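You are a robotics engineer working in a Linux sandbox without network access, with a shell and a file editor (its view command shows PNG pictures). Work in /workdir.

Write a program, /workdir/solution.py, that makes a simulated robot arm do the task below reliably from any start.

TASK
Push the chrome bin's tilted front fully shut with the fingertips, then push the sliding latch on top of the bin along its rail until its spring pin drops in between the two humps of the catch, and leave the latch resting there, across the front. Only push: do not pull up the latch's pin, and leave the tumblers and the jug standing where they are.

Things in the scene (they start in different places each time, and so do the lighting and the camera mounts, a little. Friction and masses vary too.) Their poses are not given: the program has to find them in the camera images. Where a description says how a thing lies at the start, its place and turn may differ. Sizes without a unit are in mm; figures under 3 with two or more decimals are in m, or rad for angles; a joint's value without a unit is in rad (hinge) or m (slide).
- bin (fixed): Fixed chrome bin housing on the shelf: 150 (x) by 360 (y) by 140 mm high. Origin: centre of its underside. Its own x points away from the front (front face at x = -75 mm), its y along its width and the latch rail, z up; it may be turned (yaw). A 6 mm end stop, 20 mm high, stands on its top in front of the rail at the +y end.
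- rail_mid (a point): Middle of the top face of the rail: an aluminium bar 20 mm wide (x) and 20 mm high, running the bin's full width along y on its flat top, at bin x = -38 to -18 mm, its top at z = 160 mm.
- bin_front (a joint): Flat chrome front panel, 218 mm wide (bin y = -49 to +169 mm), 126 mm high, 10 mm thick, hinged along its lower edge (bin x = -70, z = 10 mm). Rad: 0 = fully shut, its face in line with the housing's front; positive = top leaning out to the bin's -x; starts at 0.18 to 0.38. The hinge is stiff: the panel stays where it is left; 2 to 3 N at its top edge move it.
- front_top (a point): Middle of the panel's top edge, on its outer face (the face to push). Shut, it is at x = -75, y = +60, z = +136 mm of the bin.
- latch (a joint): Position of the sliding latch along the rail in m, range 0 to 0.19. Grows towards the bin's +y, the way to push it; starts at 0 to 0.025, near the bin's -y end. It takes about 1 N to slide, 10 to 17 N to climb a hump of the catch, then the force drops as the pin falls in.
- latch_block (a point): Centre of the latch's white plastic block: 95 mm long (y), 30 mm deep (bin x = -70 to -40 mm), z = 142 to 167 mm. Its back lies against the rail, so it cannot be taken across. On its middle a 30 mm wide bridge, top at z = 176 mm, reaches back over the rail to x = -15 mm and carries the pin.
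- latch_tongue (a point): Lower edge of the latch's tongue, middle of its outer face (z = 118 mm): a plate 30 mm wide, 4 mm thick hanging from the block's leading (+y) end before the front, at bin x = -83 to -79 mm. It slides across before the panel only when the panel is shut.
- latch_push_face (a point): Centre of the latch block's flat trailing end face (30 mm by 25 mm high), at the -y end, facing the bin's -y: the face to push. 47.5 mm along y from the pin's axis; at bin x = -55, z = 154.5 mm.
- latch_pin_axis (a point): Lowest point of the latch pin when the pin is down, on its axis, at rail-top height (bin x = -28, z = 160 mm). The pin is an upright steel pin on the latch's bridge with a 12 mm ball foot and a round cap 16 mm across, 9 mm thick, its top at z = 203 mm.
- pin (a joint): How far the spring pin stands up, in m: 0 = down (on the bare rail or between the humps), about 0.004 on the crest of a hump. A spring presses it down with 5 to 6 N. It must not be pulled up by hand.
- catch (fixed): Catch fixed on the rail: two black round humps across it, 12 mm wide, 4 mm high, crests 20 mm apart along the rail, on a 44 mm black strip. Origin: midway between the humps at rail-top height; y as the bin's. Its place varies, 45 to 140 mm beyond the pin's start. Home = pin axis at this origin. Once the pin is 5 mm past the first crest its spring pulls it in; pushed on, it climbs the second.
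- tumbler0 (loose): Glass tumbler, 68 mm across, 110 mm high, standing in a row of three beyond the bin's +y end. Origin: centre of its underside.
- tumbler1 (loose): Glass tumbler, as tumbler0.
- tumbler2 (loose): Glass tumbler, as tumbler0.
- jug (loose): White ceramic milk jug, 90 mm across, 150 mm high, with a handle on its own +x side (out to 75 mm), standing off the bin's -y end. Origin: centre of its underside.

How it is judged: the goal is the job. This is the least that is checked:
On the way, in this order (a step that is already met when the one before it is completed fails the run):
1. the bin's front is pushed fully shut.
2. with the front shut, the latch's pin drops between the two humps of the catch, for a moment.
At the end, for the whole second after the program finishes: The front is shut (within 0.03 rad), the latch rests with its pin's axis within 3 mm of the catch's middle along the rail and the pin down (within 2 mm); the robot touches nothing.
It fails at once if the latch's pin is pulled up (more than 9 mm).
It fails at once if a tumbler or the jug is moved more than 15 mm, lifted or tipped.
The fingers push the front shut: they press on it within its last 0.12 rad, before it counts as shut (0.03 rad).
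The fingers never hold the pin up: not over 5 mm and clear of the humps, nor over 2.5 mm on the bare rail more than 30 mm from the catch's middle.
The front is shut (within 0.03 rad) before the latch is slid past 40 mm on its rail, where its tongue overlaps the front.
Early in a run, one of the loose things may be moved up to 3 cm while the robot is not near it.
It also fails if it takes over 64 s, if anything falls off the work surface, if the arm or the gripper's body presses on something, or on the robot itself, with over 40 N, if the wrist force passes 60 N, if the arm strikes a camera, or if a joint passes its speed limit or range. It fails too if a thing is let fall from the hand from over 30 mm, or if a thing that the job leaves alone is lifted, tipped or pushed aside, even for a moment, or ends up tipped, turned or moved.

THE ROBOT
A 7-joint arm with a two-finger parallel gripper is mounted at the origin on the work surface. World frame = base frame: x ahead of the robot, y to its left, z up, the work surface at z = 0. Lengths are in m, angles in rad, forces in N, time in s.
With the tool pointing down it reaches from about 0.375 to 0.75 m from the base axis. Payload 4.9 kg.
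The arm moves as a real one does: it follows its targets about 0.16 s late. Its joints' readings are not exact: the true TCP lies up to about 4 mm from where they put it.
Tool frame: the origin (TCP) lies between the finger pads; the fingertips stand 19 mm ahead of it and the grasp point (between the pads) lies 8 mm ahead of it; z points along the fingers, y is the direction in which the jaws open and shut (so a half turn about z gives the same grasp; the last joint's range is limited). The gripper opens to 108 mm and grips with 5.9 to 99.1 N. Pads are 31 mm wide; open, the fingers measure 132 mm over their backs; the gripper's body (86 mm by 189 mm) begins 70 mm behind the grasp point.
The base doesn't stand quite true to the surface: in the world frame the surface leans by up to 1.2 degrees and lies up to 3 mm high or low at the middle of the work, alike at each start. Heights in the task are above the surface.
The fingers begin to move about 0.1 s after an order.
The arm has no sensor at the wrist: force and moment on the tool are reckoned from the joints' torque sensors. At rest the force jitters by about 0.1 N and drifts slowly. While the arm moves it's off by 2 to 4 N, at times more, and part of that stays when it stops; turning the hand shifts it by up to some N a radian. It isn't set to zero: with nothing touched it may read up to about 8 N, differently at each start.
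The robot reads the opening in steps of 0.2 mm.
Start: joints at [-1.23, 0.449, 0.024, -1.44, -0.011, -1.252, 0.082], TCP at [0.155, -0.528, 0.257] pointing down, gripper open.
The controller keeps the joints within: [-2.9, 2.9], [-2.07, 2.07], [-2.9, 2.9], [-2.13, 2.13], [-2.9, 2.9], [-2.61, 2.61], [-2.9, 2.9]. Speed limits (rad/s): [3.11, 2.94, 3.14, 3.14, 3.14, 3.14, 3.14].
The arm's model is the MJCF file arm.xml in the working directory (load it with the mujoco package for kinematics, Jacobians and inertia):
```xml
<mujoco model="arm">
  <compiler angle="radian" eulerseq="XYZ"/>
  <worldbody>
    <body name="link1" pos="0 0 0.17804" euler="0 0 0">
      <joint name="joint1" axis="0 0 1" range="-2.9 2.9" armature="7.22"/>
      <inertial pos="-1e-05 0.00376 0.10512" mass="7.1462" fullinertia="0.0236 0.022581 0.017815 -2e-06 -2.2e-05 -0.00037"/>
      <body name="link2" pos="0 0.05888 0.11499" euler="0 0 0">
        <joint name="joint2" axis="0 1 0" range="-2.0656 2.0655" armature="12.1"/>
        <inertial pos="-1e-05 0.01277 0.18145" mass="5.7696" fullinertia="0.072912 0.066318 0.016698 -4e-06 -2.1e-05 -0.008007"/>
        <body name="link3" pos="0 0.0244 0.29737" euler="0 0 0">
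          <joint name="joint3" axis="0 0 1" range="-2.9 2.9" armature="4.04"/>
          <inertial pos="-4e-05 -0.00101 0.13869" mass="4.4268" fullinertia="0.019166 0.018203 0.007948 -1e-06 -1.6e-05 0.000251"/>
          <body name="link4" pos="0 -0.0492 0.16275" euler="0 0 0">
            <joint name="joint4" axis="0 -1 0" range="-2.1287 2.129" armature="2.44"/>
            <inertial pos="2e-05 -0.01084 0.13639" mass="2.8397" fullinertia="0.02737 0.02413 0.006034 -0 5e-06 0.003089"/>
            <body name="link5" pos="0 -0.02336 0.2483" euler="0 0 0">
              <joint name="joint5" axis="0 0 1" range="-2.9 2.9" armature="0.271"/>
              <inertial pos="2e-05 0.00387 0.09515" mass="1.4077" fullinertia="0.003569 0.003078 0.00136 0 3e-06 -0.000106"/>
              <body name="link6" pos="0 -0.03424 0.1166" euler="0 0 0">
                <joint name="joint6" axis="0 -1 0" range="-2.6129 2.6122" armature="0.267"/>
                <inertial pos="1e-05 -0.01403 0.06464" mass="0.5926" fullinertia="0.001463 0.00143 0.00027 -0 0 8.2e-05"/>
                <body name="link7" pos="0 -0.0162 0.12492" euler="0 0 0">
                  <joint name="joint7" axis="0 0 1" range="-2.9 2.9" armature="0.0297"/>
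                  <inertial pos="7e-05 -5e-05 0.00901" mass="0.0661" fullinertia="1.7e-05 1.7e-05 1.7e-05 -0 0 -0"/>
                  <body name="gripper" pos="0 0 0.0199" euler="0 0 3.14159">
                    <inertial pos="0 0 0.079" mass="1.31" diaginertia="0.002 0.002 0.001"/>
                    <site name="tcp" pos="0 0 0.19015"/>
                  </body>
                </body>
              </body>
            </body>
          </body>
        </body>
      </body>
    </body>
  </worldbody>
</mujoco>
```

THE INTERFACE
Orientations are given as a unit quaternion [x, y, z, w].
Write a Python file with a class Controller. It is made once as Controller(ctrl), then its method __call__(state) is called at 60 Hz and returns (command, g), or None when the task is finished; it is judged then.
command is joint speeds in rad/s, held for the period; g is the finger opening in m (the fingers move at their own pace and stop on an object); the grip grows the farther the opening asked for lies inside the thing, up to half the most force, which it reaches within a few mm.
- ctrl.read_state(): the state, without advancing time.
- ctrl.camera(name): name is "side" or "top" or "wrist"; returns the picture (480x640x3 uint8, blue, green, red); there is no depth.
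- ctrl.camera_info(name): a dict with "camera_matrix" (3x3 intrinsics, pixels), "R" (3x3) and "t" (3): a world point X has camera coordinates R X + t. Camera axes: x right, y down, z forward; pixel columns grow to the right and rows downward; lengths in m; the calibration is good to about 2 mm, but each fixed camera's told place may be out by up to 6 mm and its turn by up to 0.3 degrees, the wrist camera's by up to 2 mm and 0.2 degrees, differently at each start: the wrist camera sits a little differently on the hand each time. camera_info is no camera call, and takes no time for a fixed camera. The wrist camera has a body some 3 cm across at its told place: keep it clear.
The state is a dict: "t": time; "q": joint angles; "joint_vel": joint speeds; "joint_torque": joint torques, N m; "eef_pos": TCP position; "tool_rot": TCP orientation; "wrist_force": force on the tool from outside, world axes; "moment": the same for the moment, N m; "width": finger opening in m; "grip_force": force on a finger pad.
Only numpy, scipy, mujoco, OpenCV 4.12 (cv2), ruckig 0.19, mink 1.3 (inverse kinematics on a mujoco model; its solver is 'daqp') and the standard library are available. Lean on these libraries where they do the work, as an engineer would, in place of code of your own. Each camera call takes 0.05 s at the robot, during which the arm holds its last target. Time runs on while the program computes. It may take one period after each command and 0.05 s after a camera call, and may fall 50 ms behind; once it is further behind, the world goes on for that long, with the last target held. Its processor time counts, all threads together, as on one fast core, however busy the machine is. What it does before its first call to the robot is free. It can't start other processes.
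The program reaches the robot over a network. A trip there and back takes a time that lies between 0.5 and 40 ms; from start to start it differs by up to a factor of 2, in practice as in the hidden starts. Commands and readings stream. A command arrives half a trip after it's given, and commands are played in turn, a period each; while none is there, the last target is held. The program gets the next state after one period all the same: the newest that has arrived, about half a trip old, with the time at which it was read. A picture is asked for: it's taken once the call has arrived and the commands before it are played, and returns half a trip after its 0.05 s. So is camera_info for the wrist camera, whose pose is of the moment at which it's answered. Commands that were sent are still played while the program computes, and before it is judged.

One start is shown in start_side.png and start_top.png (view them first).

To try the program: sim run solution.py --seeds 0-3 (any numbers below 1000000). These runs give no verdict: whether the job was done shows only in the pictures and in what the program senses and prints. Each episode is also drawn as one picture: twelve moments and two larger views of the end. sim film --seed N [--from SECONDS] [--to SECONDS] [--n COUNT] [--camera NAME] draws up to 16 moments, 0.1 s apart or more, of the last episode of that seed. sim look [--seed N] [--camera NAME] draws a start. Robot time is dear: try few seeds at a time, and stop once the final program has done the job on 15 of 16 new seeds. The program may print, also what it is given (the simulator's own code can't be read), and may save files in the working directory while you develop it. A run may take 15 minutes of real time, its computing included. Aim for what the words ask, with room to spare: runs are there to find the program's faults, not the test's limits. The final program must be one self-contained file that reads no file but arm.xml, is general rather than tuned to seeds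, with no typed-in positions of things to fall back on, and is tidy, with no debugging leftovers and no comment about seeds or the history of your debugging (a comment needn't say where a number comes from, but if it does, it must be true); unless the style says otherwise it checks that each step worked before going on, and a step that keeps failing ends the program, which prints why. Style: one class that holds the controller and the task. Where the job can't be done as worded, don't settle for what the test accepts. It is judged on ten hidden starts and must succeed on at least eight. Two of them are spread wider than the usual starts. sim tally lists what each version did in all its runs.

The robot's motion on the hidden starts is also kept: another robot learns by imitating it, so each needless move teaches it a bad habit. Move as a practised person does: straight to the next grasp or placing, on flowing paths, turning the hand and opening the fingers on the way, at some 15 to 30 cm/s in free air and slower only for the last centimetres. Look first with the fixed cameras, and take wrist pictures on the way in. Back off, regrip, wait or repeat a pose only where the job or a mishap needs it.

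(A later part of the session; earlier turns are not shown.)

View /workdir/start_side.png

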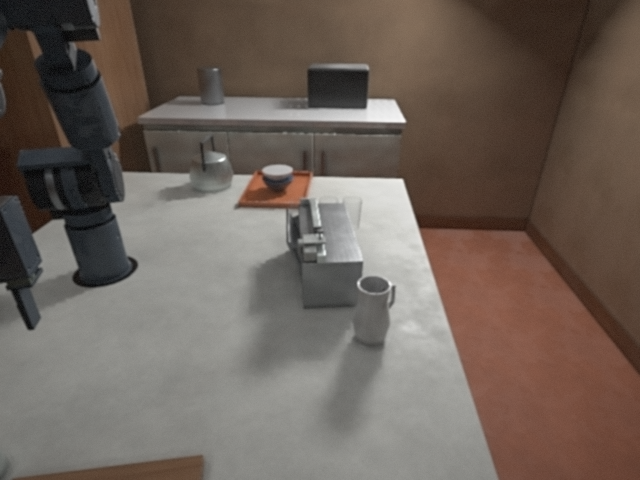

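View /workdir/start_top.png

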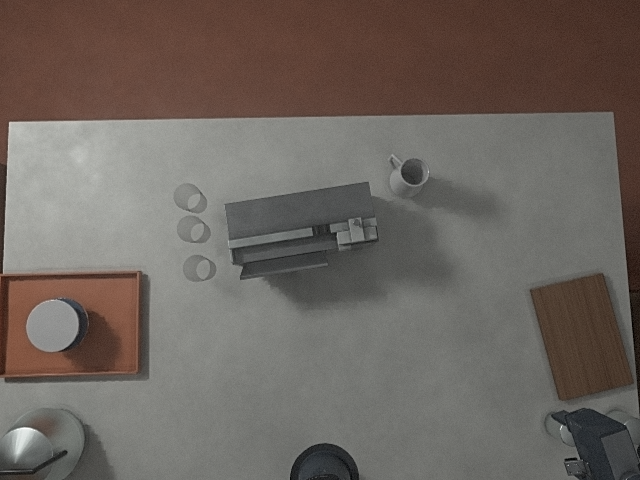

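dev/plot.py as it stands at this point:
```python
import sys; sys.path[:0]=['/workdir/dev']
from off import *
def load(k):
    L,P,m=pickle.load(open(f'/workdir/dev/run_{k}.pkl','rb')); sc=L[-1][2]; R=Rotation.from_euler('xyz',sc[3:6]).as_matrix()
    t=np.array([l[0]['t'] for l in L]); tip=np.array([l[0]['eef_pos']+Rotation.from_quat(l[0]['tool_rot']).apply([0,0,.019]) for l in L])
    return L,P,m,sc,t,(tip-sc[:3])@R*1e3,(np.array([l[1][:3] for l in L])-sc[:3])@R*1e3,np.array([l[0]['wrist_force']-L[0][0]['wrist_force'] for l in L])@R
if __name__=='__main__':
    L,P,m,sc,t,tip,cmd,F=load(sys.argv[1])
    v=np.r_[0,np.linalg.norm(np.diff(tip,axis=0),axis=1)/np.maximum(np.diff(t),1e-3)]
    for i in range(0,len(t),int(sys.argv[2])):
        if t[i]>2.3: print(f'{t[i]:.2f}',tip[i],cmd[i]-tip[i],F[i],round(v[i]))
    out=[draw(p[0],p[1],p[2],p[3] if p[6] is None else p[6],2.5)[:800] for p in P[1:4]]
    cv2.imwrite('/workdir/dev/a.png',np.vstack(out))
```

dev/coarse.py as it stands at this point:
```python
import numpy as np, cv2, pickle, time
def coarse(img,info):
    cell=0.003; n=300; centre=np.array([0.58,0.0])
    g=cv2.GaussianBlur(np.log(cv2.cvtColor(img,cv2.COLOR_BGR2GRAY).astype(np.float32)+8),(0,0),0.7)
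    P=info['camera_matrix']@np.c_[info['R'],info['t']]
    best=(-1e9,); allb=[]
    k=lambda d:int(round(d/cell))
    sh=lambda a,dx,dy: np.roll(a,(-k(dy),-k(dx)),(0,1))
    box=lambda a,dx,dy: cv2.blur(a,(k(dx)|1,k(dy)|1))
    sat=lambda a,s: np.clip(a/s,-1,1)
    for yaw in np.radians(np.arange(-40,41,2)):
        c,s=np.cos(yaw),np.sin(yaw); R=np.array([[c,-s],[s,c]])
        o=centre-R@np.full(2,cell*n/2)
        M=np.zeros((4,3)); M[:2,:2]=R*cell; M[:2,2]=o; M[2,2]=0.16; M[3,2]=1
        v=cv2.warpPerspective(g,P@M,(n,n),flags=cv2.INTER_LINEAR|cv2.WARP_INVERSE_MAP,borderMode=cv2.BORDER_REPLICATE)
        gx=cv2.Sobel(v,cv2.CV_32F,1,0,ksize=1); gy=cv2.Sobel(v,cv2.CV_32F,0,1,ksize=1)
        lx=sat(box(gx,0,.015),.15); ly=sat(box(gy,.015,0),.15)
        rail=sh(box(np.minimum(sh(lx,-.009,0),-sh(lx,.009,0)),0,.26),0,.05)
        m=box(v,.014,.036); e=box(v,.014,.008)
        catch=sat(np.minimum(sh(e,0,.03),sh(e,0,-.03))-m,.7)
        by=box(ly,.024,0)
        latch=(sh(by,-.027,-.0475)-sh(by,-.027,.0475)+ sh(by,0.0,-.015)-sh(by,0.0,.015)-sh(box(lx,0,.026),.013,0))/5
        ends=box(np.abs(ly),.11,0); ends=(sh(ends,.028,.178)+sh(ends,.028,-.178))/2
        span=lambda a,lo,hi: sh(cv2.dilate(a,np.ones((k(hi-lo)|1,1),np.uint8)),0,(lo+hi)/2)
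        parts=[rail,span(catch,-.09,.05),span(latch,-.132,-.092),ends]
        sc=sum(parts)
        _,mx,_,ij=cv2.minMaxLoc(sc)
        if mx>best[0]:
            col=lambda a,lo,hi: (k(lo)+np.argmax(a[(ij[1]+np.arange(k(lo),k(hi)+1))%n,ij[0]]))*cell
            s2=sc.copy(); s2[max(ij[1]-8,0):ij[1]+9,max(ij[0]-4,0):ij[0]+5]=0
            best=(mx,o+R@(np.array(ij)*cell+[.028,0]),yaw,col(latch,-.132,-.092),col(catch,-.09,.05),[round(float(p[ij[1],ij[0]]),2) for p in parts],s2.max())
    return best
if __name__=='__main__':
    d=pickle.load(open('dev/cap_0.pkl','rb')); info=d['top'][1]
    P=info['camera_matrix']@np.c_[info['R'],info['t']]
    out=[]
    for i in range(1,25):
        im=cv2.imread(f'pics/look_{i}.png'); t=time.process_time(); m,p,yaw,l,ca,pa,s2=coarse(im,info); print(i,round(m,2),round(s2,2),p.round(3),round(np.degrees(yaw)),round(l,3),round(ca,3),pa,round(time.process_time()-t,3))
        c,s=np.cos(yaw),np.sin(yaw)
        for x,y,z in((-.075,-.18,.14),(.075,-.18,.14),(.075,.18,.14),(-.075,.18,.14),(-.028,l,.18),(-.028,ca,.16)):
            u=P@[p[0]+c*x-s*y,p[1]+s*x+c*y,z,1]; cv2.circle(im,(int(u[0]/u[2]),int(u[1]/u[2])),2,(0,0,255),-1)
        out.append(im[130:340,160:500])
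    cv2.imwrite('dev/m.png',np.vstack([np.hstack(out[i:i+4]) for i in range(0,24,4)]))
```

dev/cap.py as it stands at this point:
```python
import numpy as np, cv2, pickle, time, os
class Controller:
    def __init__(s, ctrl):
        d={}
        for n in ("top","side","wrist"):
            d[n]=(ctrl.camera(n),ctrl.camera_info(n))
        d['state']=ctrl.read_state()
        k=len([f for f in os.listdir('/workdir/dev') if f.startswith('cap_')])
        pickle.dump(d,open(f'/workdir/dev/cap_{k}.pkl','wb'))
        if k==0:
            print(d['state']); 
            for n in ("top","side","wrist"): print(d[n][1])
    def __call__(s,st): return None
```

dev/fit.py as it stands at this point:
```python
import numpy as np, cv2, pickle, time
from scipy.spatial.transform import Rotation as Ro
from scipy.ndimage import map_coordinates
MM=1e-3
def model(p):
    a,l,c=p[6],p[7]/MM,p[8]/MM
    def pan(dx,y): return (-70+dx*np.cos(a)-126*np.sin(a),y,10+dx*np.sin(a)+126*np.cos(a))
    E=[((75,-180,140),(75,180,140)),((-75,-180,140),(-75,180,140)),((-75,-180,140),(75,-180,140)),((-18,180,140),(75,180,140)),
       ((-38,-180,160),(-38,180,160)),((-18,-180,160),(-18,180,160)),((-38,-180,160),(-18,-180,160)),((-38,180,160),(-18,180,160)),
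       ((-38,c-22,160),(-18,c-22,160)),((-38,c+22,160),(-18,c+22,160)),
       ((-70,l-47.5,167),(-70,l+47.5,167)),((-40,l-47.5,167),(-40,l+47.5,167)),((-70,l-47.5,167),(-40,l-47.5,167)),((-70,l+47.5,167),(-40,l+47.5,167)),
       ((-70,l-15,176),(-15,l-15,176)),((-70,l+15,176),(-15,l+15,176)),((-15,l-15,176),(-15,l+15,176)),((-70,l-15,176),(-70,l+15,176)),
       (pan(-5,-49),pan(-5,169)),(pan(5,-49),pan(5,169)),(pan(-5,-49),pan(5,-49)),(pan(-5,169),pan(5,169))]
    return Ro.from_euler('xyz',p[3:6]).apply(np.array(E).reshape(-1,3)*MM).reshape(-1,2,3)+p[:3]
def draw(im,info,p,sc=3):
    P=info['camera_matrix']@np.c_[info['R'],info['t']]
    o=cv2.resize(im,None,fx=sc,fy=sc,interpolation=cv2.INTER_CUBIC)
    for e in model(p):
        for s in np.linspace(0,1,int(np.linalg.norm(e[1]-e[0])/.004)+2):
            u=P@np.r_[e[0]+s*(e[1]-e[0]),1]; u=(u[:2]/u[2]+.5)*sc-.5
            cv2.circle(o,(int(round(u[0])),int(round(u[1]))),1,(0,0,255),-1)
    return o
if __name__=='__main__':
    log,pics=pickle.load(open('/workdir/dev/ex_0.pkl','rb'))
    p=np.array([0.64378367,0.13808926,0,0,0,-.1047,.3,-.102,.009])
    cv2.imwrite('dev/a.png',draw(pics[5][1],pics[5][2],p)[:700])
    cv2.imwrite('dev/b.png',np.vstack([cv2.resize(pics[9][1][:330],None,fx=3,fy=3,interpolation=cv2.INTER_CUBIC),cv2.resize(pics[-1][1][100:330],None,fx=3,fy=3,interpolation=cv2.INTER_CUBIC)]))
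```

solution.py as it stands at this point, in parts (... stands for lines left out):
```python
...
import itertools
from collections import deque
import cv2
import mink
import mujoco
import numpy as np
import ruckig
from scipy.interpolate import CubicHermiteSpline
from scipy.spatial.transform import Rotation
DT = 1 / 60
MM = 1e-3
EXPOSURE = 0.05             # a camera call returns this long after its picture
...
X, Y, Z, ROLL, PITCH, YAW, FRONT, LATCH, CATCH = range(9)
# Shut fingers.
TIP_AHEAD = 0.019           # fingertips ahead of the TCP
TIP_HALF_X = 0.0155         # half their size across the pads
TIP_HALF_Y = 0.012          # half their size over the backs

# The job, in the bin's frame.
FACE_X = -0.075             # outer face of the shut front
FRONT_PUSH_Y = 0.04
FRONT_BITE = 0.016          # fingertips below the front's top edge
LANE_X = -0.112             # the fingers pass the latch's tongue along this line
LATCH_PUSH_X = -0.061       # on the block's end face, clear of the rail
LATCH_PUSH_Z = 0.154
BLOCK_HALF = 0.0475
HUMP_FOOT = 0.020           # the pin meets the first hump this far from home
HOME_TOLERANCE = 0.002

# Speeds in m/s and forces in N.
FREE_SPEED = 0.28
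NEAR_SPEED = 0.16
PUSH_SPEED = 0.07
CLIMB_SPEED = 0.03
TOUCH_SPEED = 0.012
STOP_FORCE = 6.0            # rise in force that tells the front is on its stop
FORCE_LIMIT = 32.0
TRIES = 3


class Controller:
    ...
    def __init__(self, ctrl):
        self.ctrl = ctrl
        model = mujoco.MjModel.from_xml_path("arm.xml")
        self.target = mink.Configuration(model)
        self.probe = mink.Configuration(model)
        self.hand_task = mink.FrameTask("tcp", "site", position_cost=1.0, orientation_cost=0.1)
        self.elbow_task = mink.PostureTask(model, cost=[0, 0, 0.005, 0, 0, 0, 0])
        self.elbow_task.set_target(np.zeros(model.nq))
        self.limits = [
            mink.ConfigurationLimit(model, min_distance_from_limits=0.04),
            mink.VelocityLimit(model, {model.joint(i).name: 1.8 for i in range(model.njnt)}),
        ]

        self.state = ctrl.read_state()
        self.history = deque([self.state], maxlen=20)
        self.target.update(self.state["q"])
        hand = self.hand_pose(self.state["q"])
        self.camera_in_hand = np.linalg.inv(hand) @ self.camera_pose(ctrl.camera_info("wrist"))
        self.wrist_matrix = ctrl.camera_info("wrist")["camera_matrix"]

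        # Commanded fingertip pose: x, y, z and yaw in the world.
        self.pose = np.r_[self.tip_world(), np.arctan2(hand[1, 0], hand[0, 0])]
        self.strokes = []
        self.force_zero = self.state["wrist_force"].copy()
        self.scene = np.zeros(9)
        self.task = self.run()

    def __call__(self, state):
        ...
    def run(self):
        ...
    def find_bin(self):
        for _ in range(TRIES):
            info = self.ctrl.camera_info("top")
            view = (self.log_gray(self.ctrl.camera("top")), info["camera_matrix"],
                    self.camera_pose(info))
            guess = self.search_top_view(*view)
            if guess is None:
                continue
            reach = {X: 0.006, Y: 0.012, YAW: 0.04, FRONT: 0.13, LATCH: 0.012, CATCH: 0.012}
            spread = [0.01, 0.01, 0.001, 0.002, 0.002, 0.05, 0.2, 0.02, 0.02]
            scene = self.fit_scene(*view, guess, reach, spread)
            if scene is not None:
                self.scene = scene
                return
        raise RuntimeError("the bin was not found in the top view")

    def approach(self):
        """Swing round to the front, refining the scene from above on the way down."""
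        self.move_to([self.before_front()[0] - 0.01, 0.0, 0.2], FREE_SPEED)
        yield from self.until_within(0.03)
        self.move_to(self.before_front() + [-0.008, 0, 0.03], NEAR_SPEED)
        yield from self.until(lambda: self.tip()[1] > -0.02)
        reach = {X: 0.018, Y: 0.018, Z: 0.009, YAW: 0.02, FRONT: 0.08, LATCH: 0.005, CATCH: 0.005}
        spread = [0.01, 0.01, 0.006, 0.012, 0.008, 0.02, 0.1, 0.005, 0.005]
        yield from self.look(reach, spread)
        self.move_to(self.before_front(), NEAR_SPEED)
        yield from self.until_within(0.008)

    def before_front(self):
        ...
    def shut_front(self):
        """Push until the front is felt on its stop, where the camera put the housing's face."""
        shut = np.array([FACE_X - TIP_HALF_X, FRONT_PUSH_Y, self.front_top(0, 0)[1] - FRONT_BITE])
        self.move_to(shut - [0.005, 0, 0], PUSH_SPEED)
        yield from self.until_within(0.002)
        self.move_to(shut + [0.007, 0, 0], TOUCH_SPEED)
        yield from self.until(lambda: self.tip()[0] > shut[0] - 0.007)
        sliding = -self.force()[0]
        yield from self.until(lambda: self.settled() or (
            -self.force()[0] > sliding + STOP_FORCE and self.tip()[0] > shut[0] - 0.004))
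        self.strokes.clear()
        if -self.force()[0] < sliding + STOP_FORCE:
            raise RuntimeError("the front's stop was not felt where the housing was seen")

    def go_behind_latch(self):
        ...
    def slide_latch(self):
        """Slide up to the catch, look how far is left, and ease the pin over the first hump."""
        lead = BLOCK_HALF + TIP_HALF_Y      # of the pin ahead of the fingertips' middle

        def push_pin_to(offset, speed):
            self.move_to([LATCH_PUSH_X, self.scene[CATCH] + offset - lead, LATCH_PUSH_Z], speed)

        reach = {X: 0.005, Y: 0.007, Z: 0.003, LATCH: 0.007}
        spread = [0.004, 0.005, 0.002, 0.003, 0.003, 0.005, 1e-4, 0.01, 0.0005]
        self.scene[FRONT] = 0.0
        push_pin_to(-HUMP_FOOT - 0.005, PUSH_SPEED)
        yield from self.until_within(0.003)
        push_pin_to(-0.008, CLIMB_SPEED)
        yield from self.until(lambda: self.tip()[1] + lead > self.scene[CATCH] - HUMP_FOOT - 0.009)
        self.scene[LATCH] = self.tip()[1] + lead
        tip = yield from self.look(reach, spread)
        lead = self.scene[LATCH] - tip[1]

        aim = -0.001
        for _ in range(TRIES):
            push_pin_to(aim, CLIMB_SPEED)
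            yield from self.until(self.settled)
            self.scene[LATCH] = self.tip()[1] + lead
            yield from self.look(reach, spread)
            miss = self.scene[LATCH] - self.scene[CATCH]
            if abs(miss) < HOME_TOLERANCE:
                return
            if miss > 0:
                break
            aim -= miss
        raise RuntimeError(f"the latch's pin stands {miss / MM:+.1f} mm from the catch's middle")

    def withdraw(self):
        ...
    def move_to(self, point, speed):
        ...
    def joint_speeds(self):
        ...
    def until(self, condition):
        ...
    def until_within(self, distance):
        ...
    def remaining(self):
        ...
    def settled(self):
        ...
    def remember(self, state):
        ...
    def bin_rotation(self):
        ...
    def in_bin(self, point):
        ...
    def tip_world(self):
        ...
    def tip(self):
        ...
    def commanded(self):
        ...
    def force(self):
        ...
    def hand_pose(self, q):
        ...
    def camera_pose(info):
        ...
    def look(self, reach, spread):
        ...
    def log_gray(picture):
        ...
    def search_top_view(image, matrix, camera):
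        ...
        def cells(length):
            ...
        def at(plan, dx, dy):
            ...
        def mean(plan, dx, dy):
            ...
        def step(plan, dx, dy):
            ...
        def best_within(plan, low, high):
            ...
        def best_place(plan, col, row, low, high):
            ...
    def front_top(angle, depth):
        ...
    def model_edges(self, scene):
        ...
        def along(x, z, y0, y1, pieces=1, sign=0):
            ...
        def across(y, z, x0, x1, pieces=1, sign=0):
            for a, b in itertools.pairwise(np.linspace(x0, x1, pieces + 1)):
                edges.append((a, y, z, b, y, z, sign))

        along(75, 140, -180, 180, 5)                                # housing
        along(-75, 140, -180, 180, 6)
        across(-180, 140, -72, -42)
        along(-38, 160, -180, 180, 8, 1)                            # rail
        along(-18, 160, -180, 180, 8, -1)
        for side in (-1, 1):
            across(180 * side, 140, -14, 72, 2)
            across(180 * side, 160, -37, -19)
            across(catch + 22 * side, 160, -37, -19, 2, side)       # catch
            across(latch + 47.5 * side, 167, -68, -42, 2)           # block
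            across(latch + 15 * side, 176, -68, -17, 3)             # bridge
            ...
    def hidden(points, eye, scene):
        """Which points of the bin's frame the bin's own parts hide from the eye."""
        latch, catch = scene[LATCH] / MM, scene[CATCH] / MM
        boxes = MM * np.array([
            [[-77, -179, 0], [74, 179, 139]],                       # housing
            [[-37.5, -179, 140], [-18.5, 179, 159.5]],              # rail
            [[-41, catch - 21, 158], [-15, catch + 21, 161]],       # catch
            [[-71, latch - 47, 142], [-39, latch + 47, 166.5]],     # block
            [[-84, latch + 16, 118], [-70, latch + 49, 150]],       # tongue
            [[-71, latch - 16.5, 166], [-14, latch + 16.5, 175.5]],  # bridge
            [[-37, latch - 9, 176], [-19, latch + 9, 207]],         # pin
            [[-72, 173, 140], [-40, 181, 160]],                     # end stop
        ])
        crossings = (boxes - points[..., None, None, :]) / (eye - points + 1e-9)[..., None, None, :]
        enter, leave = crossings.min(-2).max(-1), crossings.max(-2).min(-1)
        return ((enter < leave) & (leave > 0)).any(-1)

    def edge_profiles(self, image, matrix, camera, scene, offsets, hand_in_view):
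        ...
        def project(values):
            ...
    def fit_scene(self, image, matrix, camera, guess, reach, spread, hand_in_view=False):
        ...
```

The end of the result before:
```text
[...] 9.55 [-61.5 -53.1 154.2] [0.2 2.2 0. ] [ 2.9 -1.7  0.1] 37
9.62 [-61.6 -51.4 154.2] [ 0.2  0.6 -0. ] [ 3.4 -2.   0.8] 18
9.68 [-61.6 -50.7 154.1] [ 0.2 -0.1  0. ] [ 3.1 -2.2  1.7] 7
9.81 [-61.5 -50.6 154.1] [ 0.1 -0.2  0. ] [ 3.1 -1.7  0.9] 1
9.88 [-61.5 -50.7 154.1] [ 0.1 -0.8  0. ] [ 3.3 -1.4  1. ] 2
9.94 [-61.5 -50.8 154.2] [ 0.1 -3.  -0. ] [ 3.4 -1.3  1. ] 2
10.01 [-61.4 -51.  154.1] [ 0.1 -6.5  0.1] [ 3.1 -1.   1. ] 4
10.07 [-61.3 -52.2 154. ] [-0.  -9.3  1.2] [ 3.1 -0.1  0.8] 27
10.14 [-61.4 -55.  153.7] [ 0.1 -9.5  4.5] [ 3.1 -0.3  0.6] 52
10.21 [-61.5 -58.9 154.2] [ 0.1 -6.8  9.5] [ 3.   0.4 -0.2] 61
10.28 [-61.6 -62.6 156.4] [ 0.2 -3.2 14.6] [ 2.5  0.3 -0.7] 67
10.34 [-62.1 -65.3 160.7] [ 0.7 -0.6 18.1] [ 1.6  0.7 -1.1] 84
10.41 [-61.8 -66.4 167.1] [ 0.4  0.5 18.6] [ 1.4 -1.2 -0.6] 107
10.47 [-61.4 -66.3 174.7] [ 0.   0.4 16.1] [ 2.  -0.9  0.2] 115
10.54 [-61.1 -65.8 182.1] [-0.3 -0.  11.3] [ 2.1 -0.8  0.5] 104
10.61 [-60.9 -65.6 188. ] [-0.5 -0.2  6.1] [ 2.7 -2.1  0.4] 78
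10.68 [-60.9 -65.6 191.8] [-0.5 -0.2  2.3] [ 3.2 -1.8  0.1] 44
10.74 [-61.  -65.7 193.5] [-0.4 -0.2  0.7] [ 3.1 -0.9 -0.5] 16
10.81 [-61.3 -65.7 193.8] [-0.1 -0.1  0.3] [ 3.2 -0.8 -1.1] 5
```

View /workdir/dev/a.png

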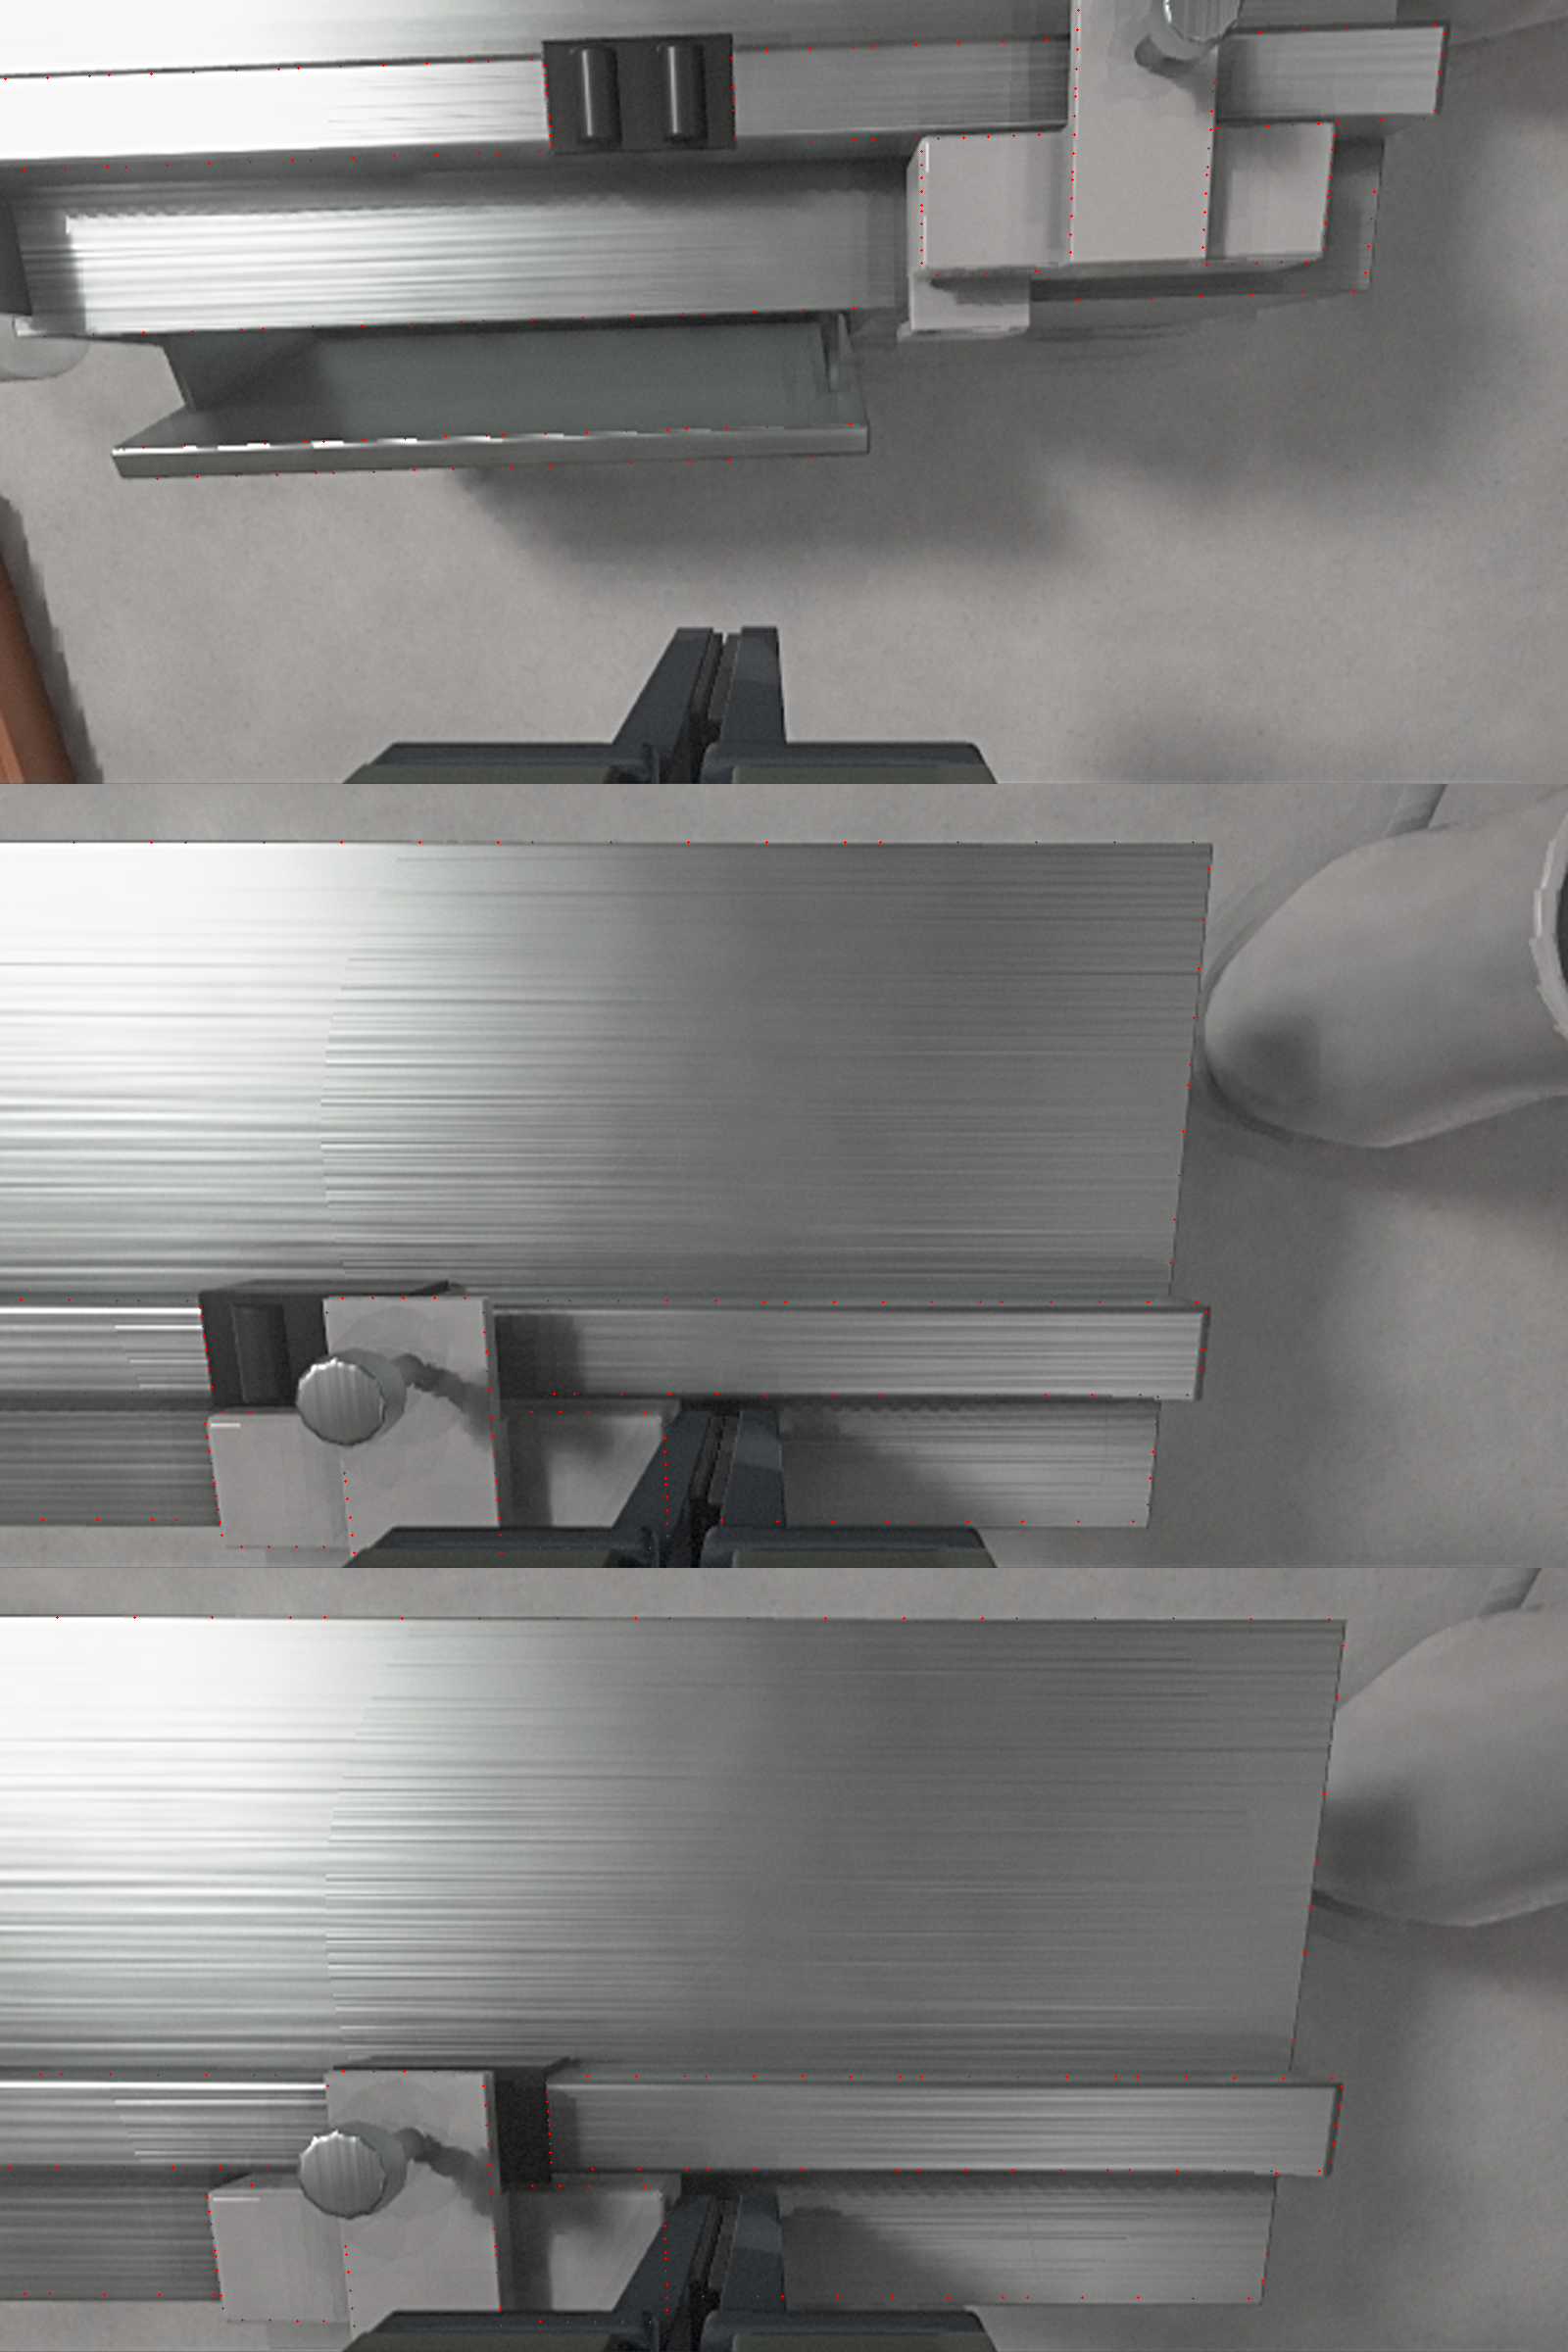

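```bash
cd /workdir; python - <<'E'
s=open('solution.py').read()
def rep(a,b):
    global s
    assert s.count(a)==1,a
    s=s.replace(a,b)
rep('''        self.camera_in_hand = np.linalg.inv(hand) @ self.camera_pose(ctrl.camera_info("wrist"))
        self.wrist_matrix = ctrl.camera_info("wrist")["camera_matrix"]
''','''        wrist = ctrl.camera_info("wrist")
        self.camera_in_hand = np.linalg.inv(hand) @ self.camera_pose(wrist)
        self.wrist_matrix = wrist["camera_matrix"]
''')
rep('''        self.move_to([self.before_front()[0] - 0.01, 0.0, 0.2], FREE_SPEED)
        yield from self.until_within(0.03)
        self.move_to(self.before_front() + [-0.008, 0, 0.03], NEAR_SPEED)
        yield from self.until(lambda: self.tip()[1] > -0.02)
''','''        self.move_to(VIEW_POINT, FREE_SPEED)
        yield from self.until_within(0.05)
        self.move_to(self.before_front() - [0.008, 0, 0], NEAR_SPEED)
        yield from self.until(lambda: self.tip()[1] > VIEW_POINT[1] - 0.025)
''')
rep('''FRONT_PUSH_Y = 0.04
''','''VIEW_POINT = (-0.14, -0.015, 0.215)     # from here the wrist camera sees the whole bin
FRONT_PUSH_Y = 0.05
''')
rep("FRONT: 0.13","FRONT: 0.15")
rep("PUSH_SPEED = 0.07","PUSH_SPEED = 0.085")
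rep("TOUCH_SPEED = 0.012","TOUCH_SPEED = 0.015")
rep('''        self.move_to(shut - [0.005, 0, 0], PUSH_SPEED)
        yield from self.until_within(0.002)
        self.move_to(shut + [0.007, 0, 0], TOUCH_SPEED)
        yield from self.until(lambda: self.tip()[0] > shut[0] - 0.007)
        sliding = -self.force()[0]
        yield from self.until(lambda: self.settled() or (
            -self.force()[0] > sliding + STOP_FORCE and self.tip()[0] > shut[0] - 0.004))
        self.strokes.clear()
        if -self.force()[0] < sliding + STOP_FORCE:
''','''        self.move_to(shut - [0.007, 0, 0], PUSH_SPEED)
        yield from self.until_within(0.002)
        self.move_to(shut + [0.009, 0, 0], TOUCH_SPEED)
        yield from self.until(lambda: self.tip()[0] > shut[0] - 0.009)
        sliding = self.force()[0]

        def on_stop():
            return self.force()[0] < sliding - STOP_FORCE and self.tip()[0] > shut[0] - 0.006

        yield from self.until(lambda: on_stop() or self.settled())
        self.strokes.clear()
        if not on_stop():
''')
rep("aim = -0.001","aim = -0.0015")
rep('''            if miss > 0:
                break
''','')
rep('''            [[-37, latch - 9, 176], [-19, latch + 9, 207]],         # pin
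''','''            [[-33, latch - 5, 176], [-23, latch + 5, 194]],         # pin
            [[-36, latch - 9, 194], [-20, latch + 9, 204]],         # pin's cap
''')
rep("176, -68, -17, 3)             # bridge","176, -68, -16, 5)             # bridge")
rep("167, -68, -42, 2)           # block","167, -68, -42, 3)           # block")
open('solution.py','w').write(s)
E
cat > dev/mock.py <<'E'
import sys; sys.path[:0]=['/workdir']
from solution import *
import pickle
np.set_printoptions(precision=1,suppress=True,linewidth=200)
d=pickle.load(open('dev/cap_0.pkl','rb'))
class Fake:
    def __init__(s):
        s.cfg=mink.Configuration(mujoco.MjModel.from_xml_path('arm.xml')); s.q=d['state']['q'].copy(); s.tq=s.q.copy(); s.a=s.q.copy(); s.b=s.q.copy(); s.v=s.q*0; s.t=0; s.F=np.zeros(3)
    def step(s,v):
        s.tq+=v*DT; k=.25; s.a+=k*(s.tq-s.a); s.b+=k*(s.a-s.b); s.v=k*(s.b-s.q)/DT; s.q=s.q+s.v*DT; s.t+=DT
    def read_state(s):
        s.cfg.update(s.q); T=s.cfg.get_transform_frame_to_world('tcp','site').as_matrix()
        return dict(t=s.t,q=s.q.copy(),joint_vel=s.v.copy(),eef_pos=T[:3,3],tool_rot=Rotation.from_matrix(T[:3,:3]).as_quat(),wrist_force=s.F.copy())
    def camera_info(s,n): return d[n][1]
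    def camera(s,n):
        for _ in range(4): s.step(0*s.q)
        return d[n][0]
def run(sc,verbose=False):
    f=Fake(); tr=sc.copy(); views=[]
    class M(Controller):
        def search_top_view(s,*a): return tr.copy()
        def fit_scene(s,im,K,cam,g,*a,**k):
            R=Rotation.from_euler('z',tr[5]); P=K@np.linalg.inv(cam)[:3]
            u=[P@np.r_[R.apply([-.018,y,.16])+tr[:3],1] for y in (tr[CATCH],tr[LATCH])]; views.append([(x[:2]/x[2]).round() for x in u]); return tr.copy()
    c=M(f); R=Rotation.from_euler('z',tr[5]).as_matrix(); vm=0; qm=0; tilt=0; err=0; rows=[]; ct=1;cb=1
    while True:
        st=f.read_state(); tip=(st['eef_pos']+Rotation.from_quat(st['tool_rot']).apply([0,0,.019])-tr[:3])@R
        f.F=R@[-3500*max(0,tip[0]+.0905),0,0] if tip[2]<.135 and tip[1]>-.03 else np.zeros(3)
        if tip[0]>-.075 and tip[2]<.167: tr[LATCH]=max(tr[LATCH],tip[1]+.0595)
        gap=lambda lo,hi: np.linalg.norm(np.maximum(0,np.maximum(np.array(lo)-(tip+[.0155,.012,.08]),tip-[.0155,.012,0]-hi)))
        l=sc[LATCH]; ct=min(ct,gap([-.083,l+.0175,.118],[-.07,l+.0475,.15]) if tr[LATCH]==l else 1)
        if tip[0]<-.07: cb=min(cb,gap([-.07,l-.0475,.142],[-.04,l+.0475,.167]),gap([-.075,-.18,0],[.075,-.06,.14]))
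        r=c(st)
        if r is None: break
        f.step(r[0]); vm=max(vm,abs(r[0]).max()); qm=max(qm,abs(f.q[3])); T=c.hand_pose(c.target.q); tilt=max(tilt,np.degrees(np.arccos(min(1,-T[2,2])))); err=max(err,np.linalg.norm(T[:3]@[0,0,.019,1]-c.pose[:3]))
        rows.append(np.r_[st['t'],tip*1e3])
    print(sc[[0,1,5]]*1e3,f't={f.t:.1f} vq={vm:.2f} q4={qm:.2f} tilt={tilt:.1f} err={err*1e3:.1f} tongue={ct*1e3:.0f} block={cb*1e3:.0f}',*views[1])
    if verbose:
        rows=np.array(rows)
        for i in range(150,len(rows)-1,5): print(rows[i].round(2),round(np.linalg.norm(rows[i+1,1:]-rows[i,1:])/(rows[i+1,0]-rows[i,0])))
for x in (.49,.55,.76):
  for y,yaw in ((-.2,.33),(-.2,-.33),(0,0),(.22,.33),(.22,-.33)):
    run(np.array([x,y,0,0,0,yaw,.38,-.105,.03]))
run(np.array([.62,0,0,0,0,0,.2,-.13,-.085]),True)
E
python dev/mock.py | grep -v done; python - <<'E'
import sys; sys.path[:0]=['/workdir/dev']
from plot import *
L,P,*_=load(0); print(max(l[0]['grip_force'] for l in L),L[-1][0]['grip_force'])
for p in P: r=C.fit_scene(C.log_gray(p[0]),*p[1:4],*p[4],**p[5]); print(r*1e3,C.quality)
log,pics=pickle.load(open('/workdir/dev/ex_0.pkl','rb'))
for i in (0,5,7,11): print((np.linalg.inv(C.hand_pose(pics[i][5]['q']))@C.camera_pose(pics[i][2]))[:3,3]*1e3)
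E
```

```text
[ 490. -200.  330.] t=9.9 vq=0.81 q4=2.08 tilt=0.0 err=0.0 tongue=13 block=14 [143.  39.] [357.  -9.]
[ 490. -200. -330.] t=10.1 vq=0.91 q4=2.09 tilt=0.1 err=0.1 tongue=13 block=14 [182.  68.] [399.  55.]
[490.   0.   0.] t=10.6 vq=1.20 q4=2.09 tilt=0.3 err=0.1 tongue=13 block=14 [178.  60.] [397.  46.]
[490. 220. 330.] t=11.2 vq=1.80 q4=2.09 tilt=0.2 err=0.1 tongue=13 block=14 [179.  48.] [399.  34.]
[ 490.  220. -330.] t=11.5 vq=1.80 q4=2.09 tilt=1.3 err=0.6 tongue=13 block=14 [190.  73.] [408.  67.]
[ 550. -200.  330.] t=10.0 vq=0.82 q4=1.94 tilt=0.0 err=0.0 tongue=13 block=14 [135.  23.] [349. -30.]
[ 550. -200. -330.] t=10.2 vq=0.63 q4=1.96 tilt=0.0 err=0.0 tongue=13 block=14 [183.  62.] [401.  50.]
[550.   0.   0.] t=10.7 vq=0.73 q4=2.05 tilt=0.0 err=0.0 tongue=13 block=14 [179.  55.] [397.  42.]
[550. 220. 330.] t=11.3 vq=0.81 q4=2.05 tilt=0.0 err=0.0 tongue=13 block=14 [175.  43.] [395.  27.]
[ 550.  220. -330.] t=11.6 vq=1.35 q4=2.09 tilt=0.1 err=0.0 tongue=13 block=14 [187.  71.] [404.  65.]
[ 760. -200.  330.] t=10.6 vq=1.80 q4=1.49 tilt=7.2 err=1.9 tongue=11 block=10 [115. -41.] [ 334. -107.]
[ 760. -200. -330.] t=10.7 vq=0.70 q4=1.57 tilt=0.0 err=0.0 tongue=13 block=14 [181.  47.] [400.  36.]
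[760.   0.   0.] t=11.1 vq=0.65 q4=1.70 tilt=0.0 err=0.0 tongue=13 block=14 [178.  40.] [397.  26.]
[760. 220. 330.] t=11.6 vq=0.82 q4=1.81 tilt=0.0 err=0.0 tongue=13 block=14 [172.  26.] [393.   8.]
[ 760.  220. -330.] t=11.9 vq=0.79 q4=1.87 tilt=0.0 err=0.0 tongue=13 block=14 [188.  62.] [407.  56.]
[620.   0.   0.] t=9.5 vq=0.66 q4=1.86 tilt=0.0 err=0.0 tongue=13 block=15 [365.  39.] [439.  35.]
[   2.6 -162.2  -50.9  216.2] 214
[   2.7 -149.2  -27.2  211.3] 131
[   2.8 -145.2  -18.5  207.4] 124
[   2.9 -142.   -10.2  201.1] 143
[   3.  -138.8   -2.   192.3] 156
[   3.  -135.7    5.9  182.2] 160
[   3.1 -133.5   13.5  171.4] 161
[   3.2 -132.2   20.9  160.4] 160
[   3.3 -131.7   28.3  149.3] 157
[   3.4 -131.4   35.3  138.8] 141
[   3.5 -131.3   41.2  129.8] 109
[   3.5 -131.    45.5  123.3] 70
[   3.6 -129.3   48.   119.7] 47
[   3.7 -125.6   49.2  118.2] 60
[   3.8 -120.2   49.8  118.1] 74
[   3.9 -113.8   49.9  118.5] 78
[   4.  -107.5   50.   119. ] 68
[   4.  -102.5   50.   119.5] 48
[  4.1 -99.2  50.  119.8] 31
[  4.2 -97.   50.  119.9] 21
[  4.3 -95.4  50.  120. ] 17
[  4.4 -94.   50.  120. ] 16
[  4.5 -92.7  50.  120. ] 15
[  4.5 -91.4  50.  120. ] 15
[  4.6 -90.2  50.  120. ] 15
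[  4.7 -88.9  50.  120. ] 15
[  4.8 -87.7  50.  120. ] 13
[  4.9 -86.8  50.  120. ] 4
[  5.  -87.1  50.  120.1] 16
[  5.  -89.3  50.  120.5] 45
[  5.1 -93.8  50.  121.2] 67
[  5.2 -99.6  49.6 122.2] 72
[   5.3 -105.1   47.9  123.2] 67
[   5.4 -108.8   43.5  124.3] 83
[   5.5 -110.6   35.7  125.5] 123
[   5.5 -111.4   24.   127. ] 171
[   5.6 -111.5    8.3  128.9] 216
[   5.7 -111.5  -10.8  131.1] 250
[   5.8 -111.4  -32.2  133.6] 267
[   5.9 -111.3  -54.6  136.3] 275
[   6.  -111.3  -77.5  139. ] 278
[   6.  -111.2 -100.5  141.7] 278
[   6.1 -111.2 -123.3  144.3] 268
[   6.2 -111.3 -144.8  146.9] 243
[   6.3 -111.4 -163.7  149.1] 205
[   6.4 -111.3 -179.2  150.9] 159
[   6.5 -110.1 -190.8  152.3] 115
[   6.5 -106.5 -198.4  153.2] 92
[   6.6  -99.8 -202.5  153.7] 104
[   6.7  -90.8 -204.4  153.9] 118
[   6.8  -81.1 -205.2  154. ] 112
[   6.9  -72.5 -205.1  154. ] 86
[   7.   -66.5 -203.4  154. ] 61
[   7.   -63.3 -199.7  154. ] 64
[   7.1  -61.8 -194.2  154. ] 75
[   7.2  -61.2 -187.8  154. ] 80
[   7.3  -61.  -181.2  154. ] 73
[   7.4  -61.  -175.7  154. ] 56
[   7.5  -61.  -169.4  154. ] 26
[   7.6  -61.  -167.3  154. ] 28
[   7.7  -61.  -164.6  154. ] 40
[   7.8  -61.  -160.8  154. ] 51
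[   7.9  -61.  -156.5  154. ] 52
[   8.   -61.  -152.4  154. ] 44
[   8.   -61.  -149.1  154. ] 31
[   8.1  -61.  -147.   154. ] 17
[   8.2  -61.  -145.9  154. ] 7
[   8.3  -61.  -145.5  154. ] 3
[   8.4  -61.  -145.3  154. ] 0
[   8.5  -61.  -145.5  154. ] 8
[   8.6  -61.  -146.7  154. ] 26
[   8.7  -61.  -149.5  154.2] 43
[   8.8  -61.  -153.3  155.2] 52
[   8.8  -61.  -156.7  158.3] 65
[   8.9  -60.9 -158.7  164.1] 88
[   9.   -60.9 -159.7  171.8] 99
[   9.1  -60.9 -160.1  179.9] 90
[   9.2  -60.9 -160.2  186.6] 62
[   9.3  -61.  -160.2  190.7] 33
[   9.3  -61.  -160.2  192.7] 14
[   9.4  -61.  -160.2  193.5] 5
10.091960458008593 0.0
[ 642.7  141.    -0.     0.    -0.1 -104.4  323.4 -105.7    6.1] (63, np.float64(0.9682539682539683), [16, 4])
[ 640.6  134.6    0.6   -1.3    4.1  -97.4  328.5 -105.2    7.6] (50, np.float64(0.86), [13, 4])
[639.  133.6   1.2  -2.9   5.1 -97.    0.  -19.6   8. ] (28, np.float64(0.9642857142857143), [8, 2])
[639.2 132.2   1.   -3.2   5.6 -98.6   0.    8.7   8.1] (31, np.float64(0.9354838709677419), [8, 2])
[  70.    14.2 -171.1]
[  70.    14.2 -171.1]
[  70.    14.2 -171.1]
[  70.    14.2 -171.1]
```

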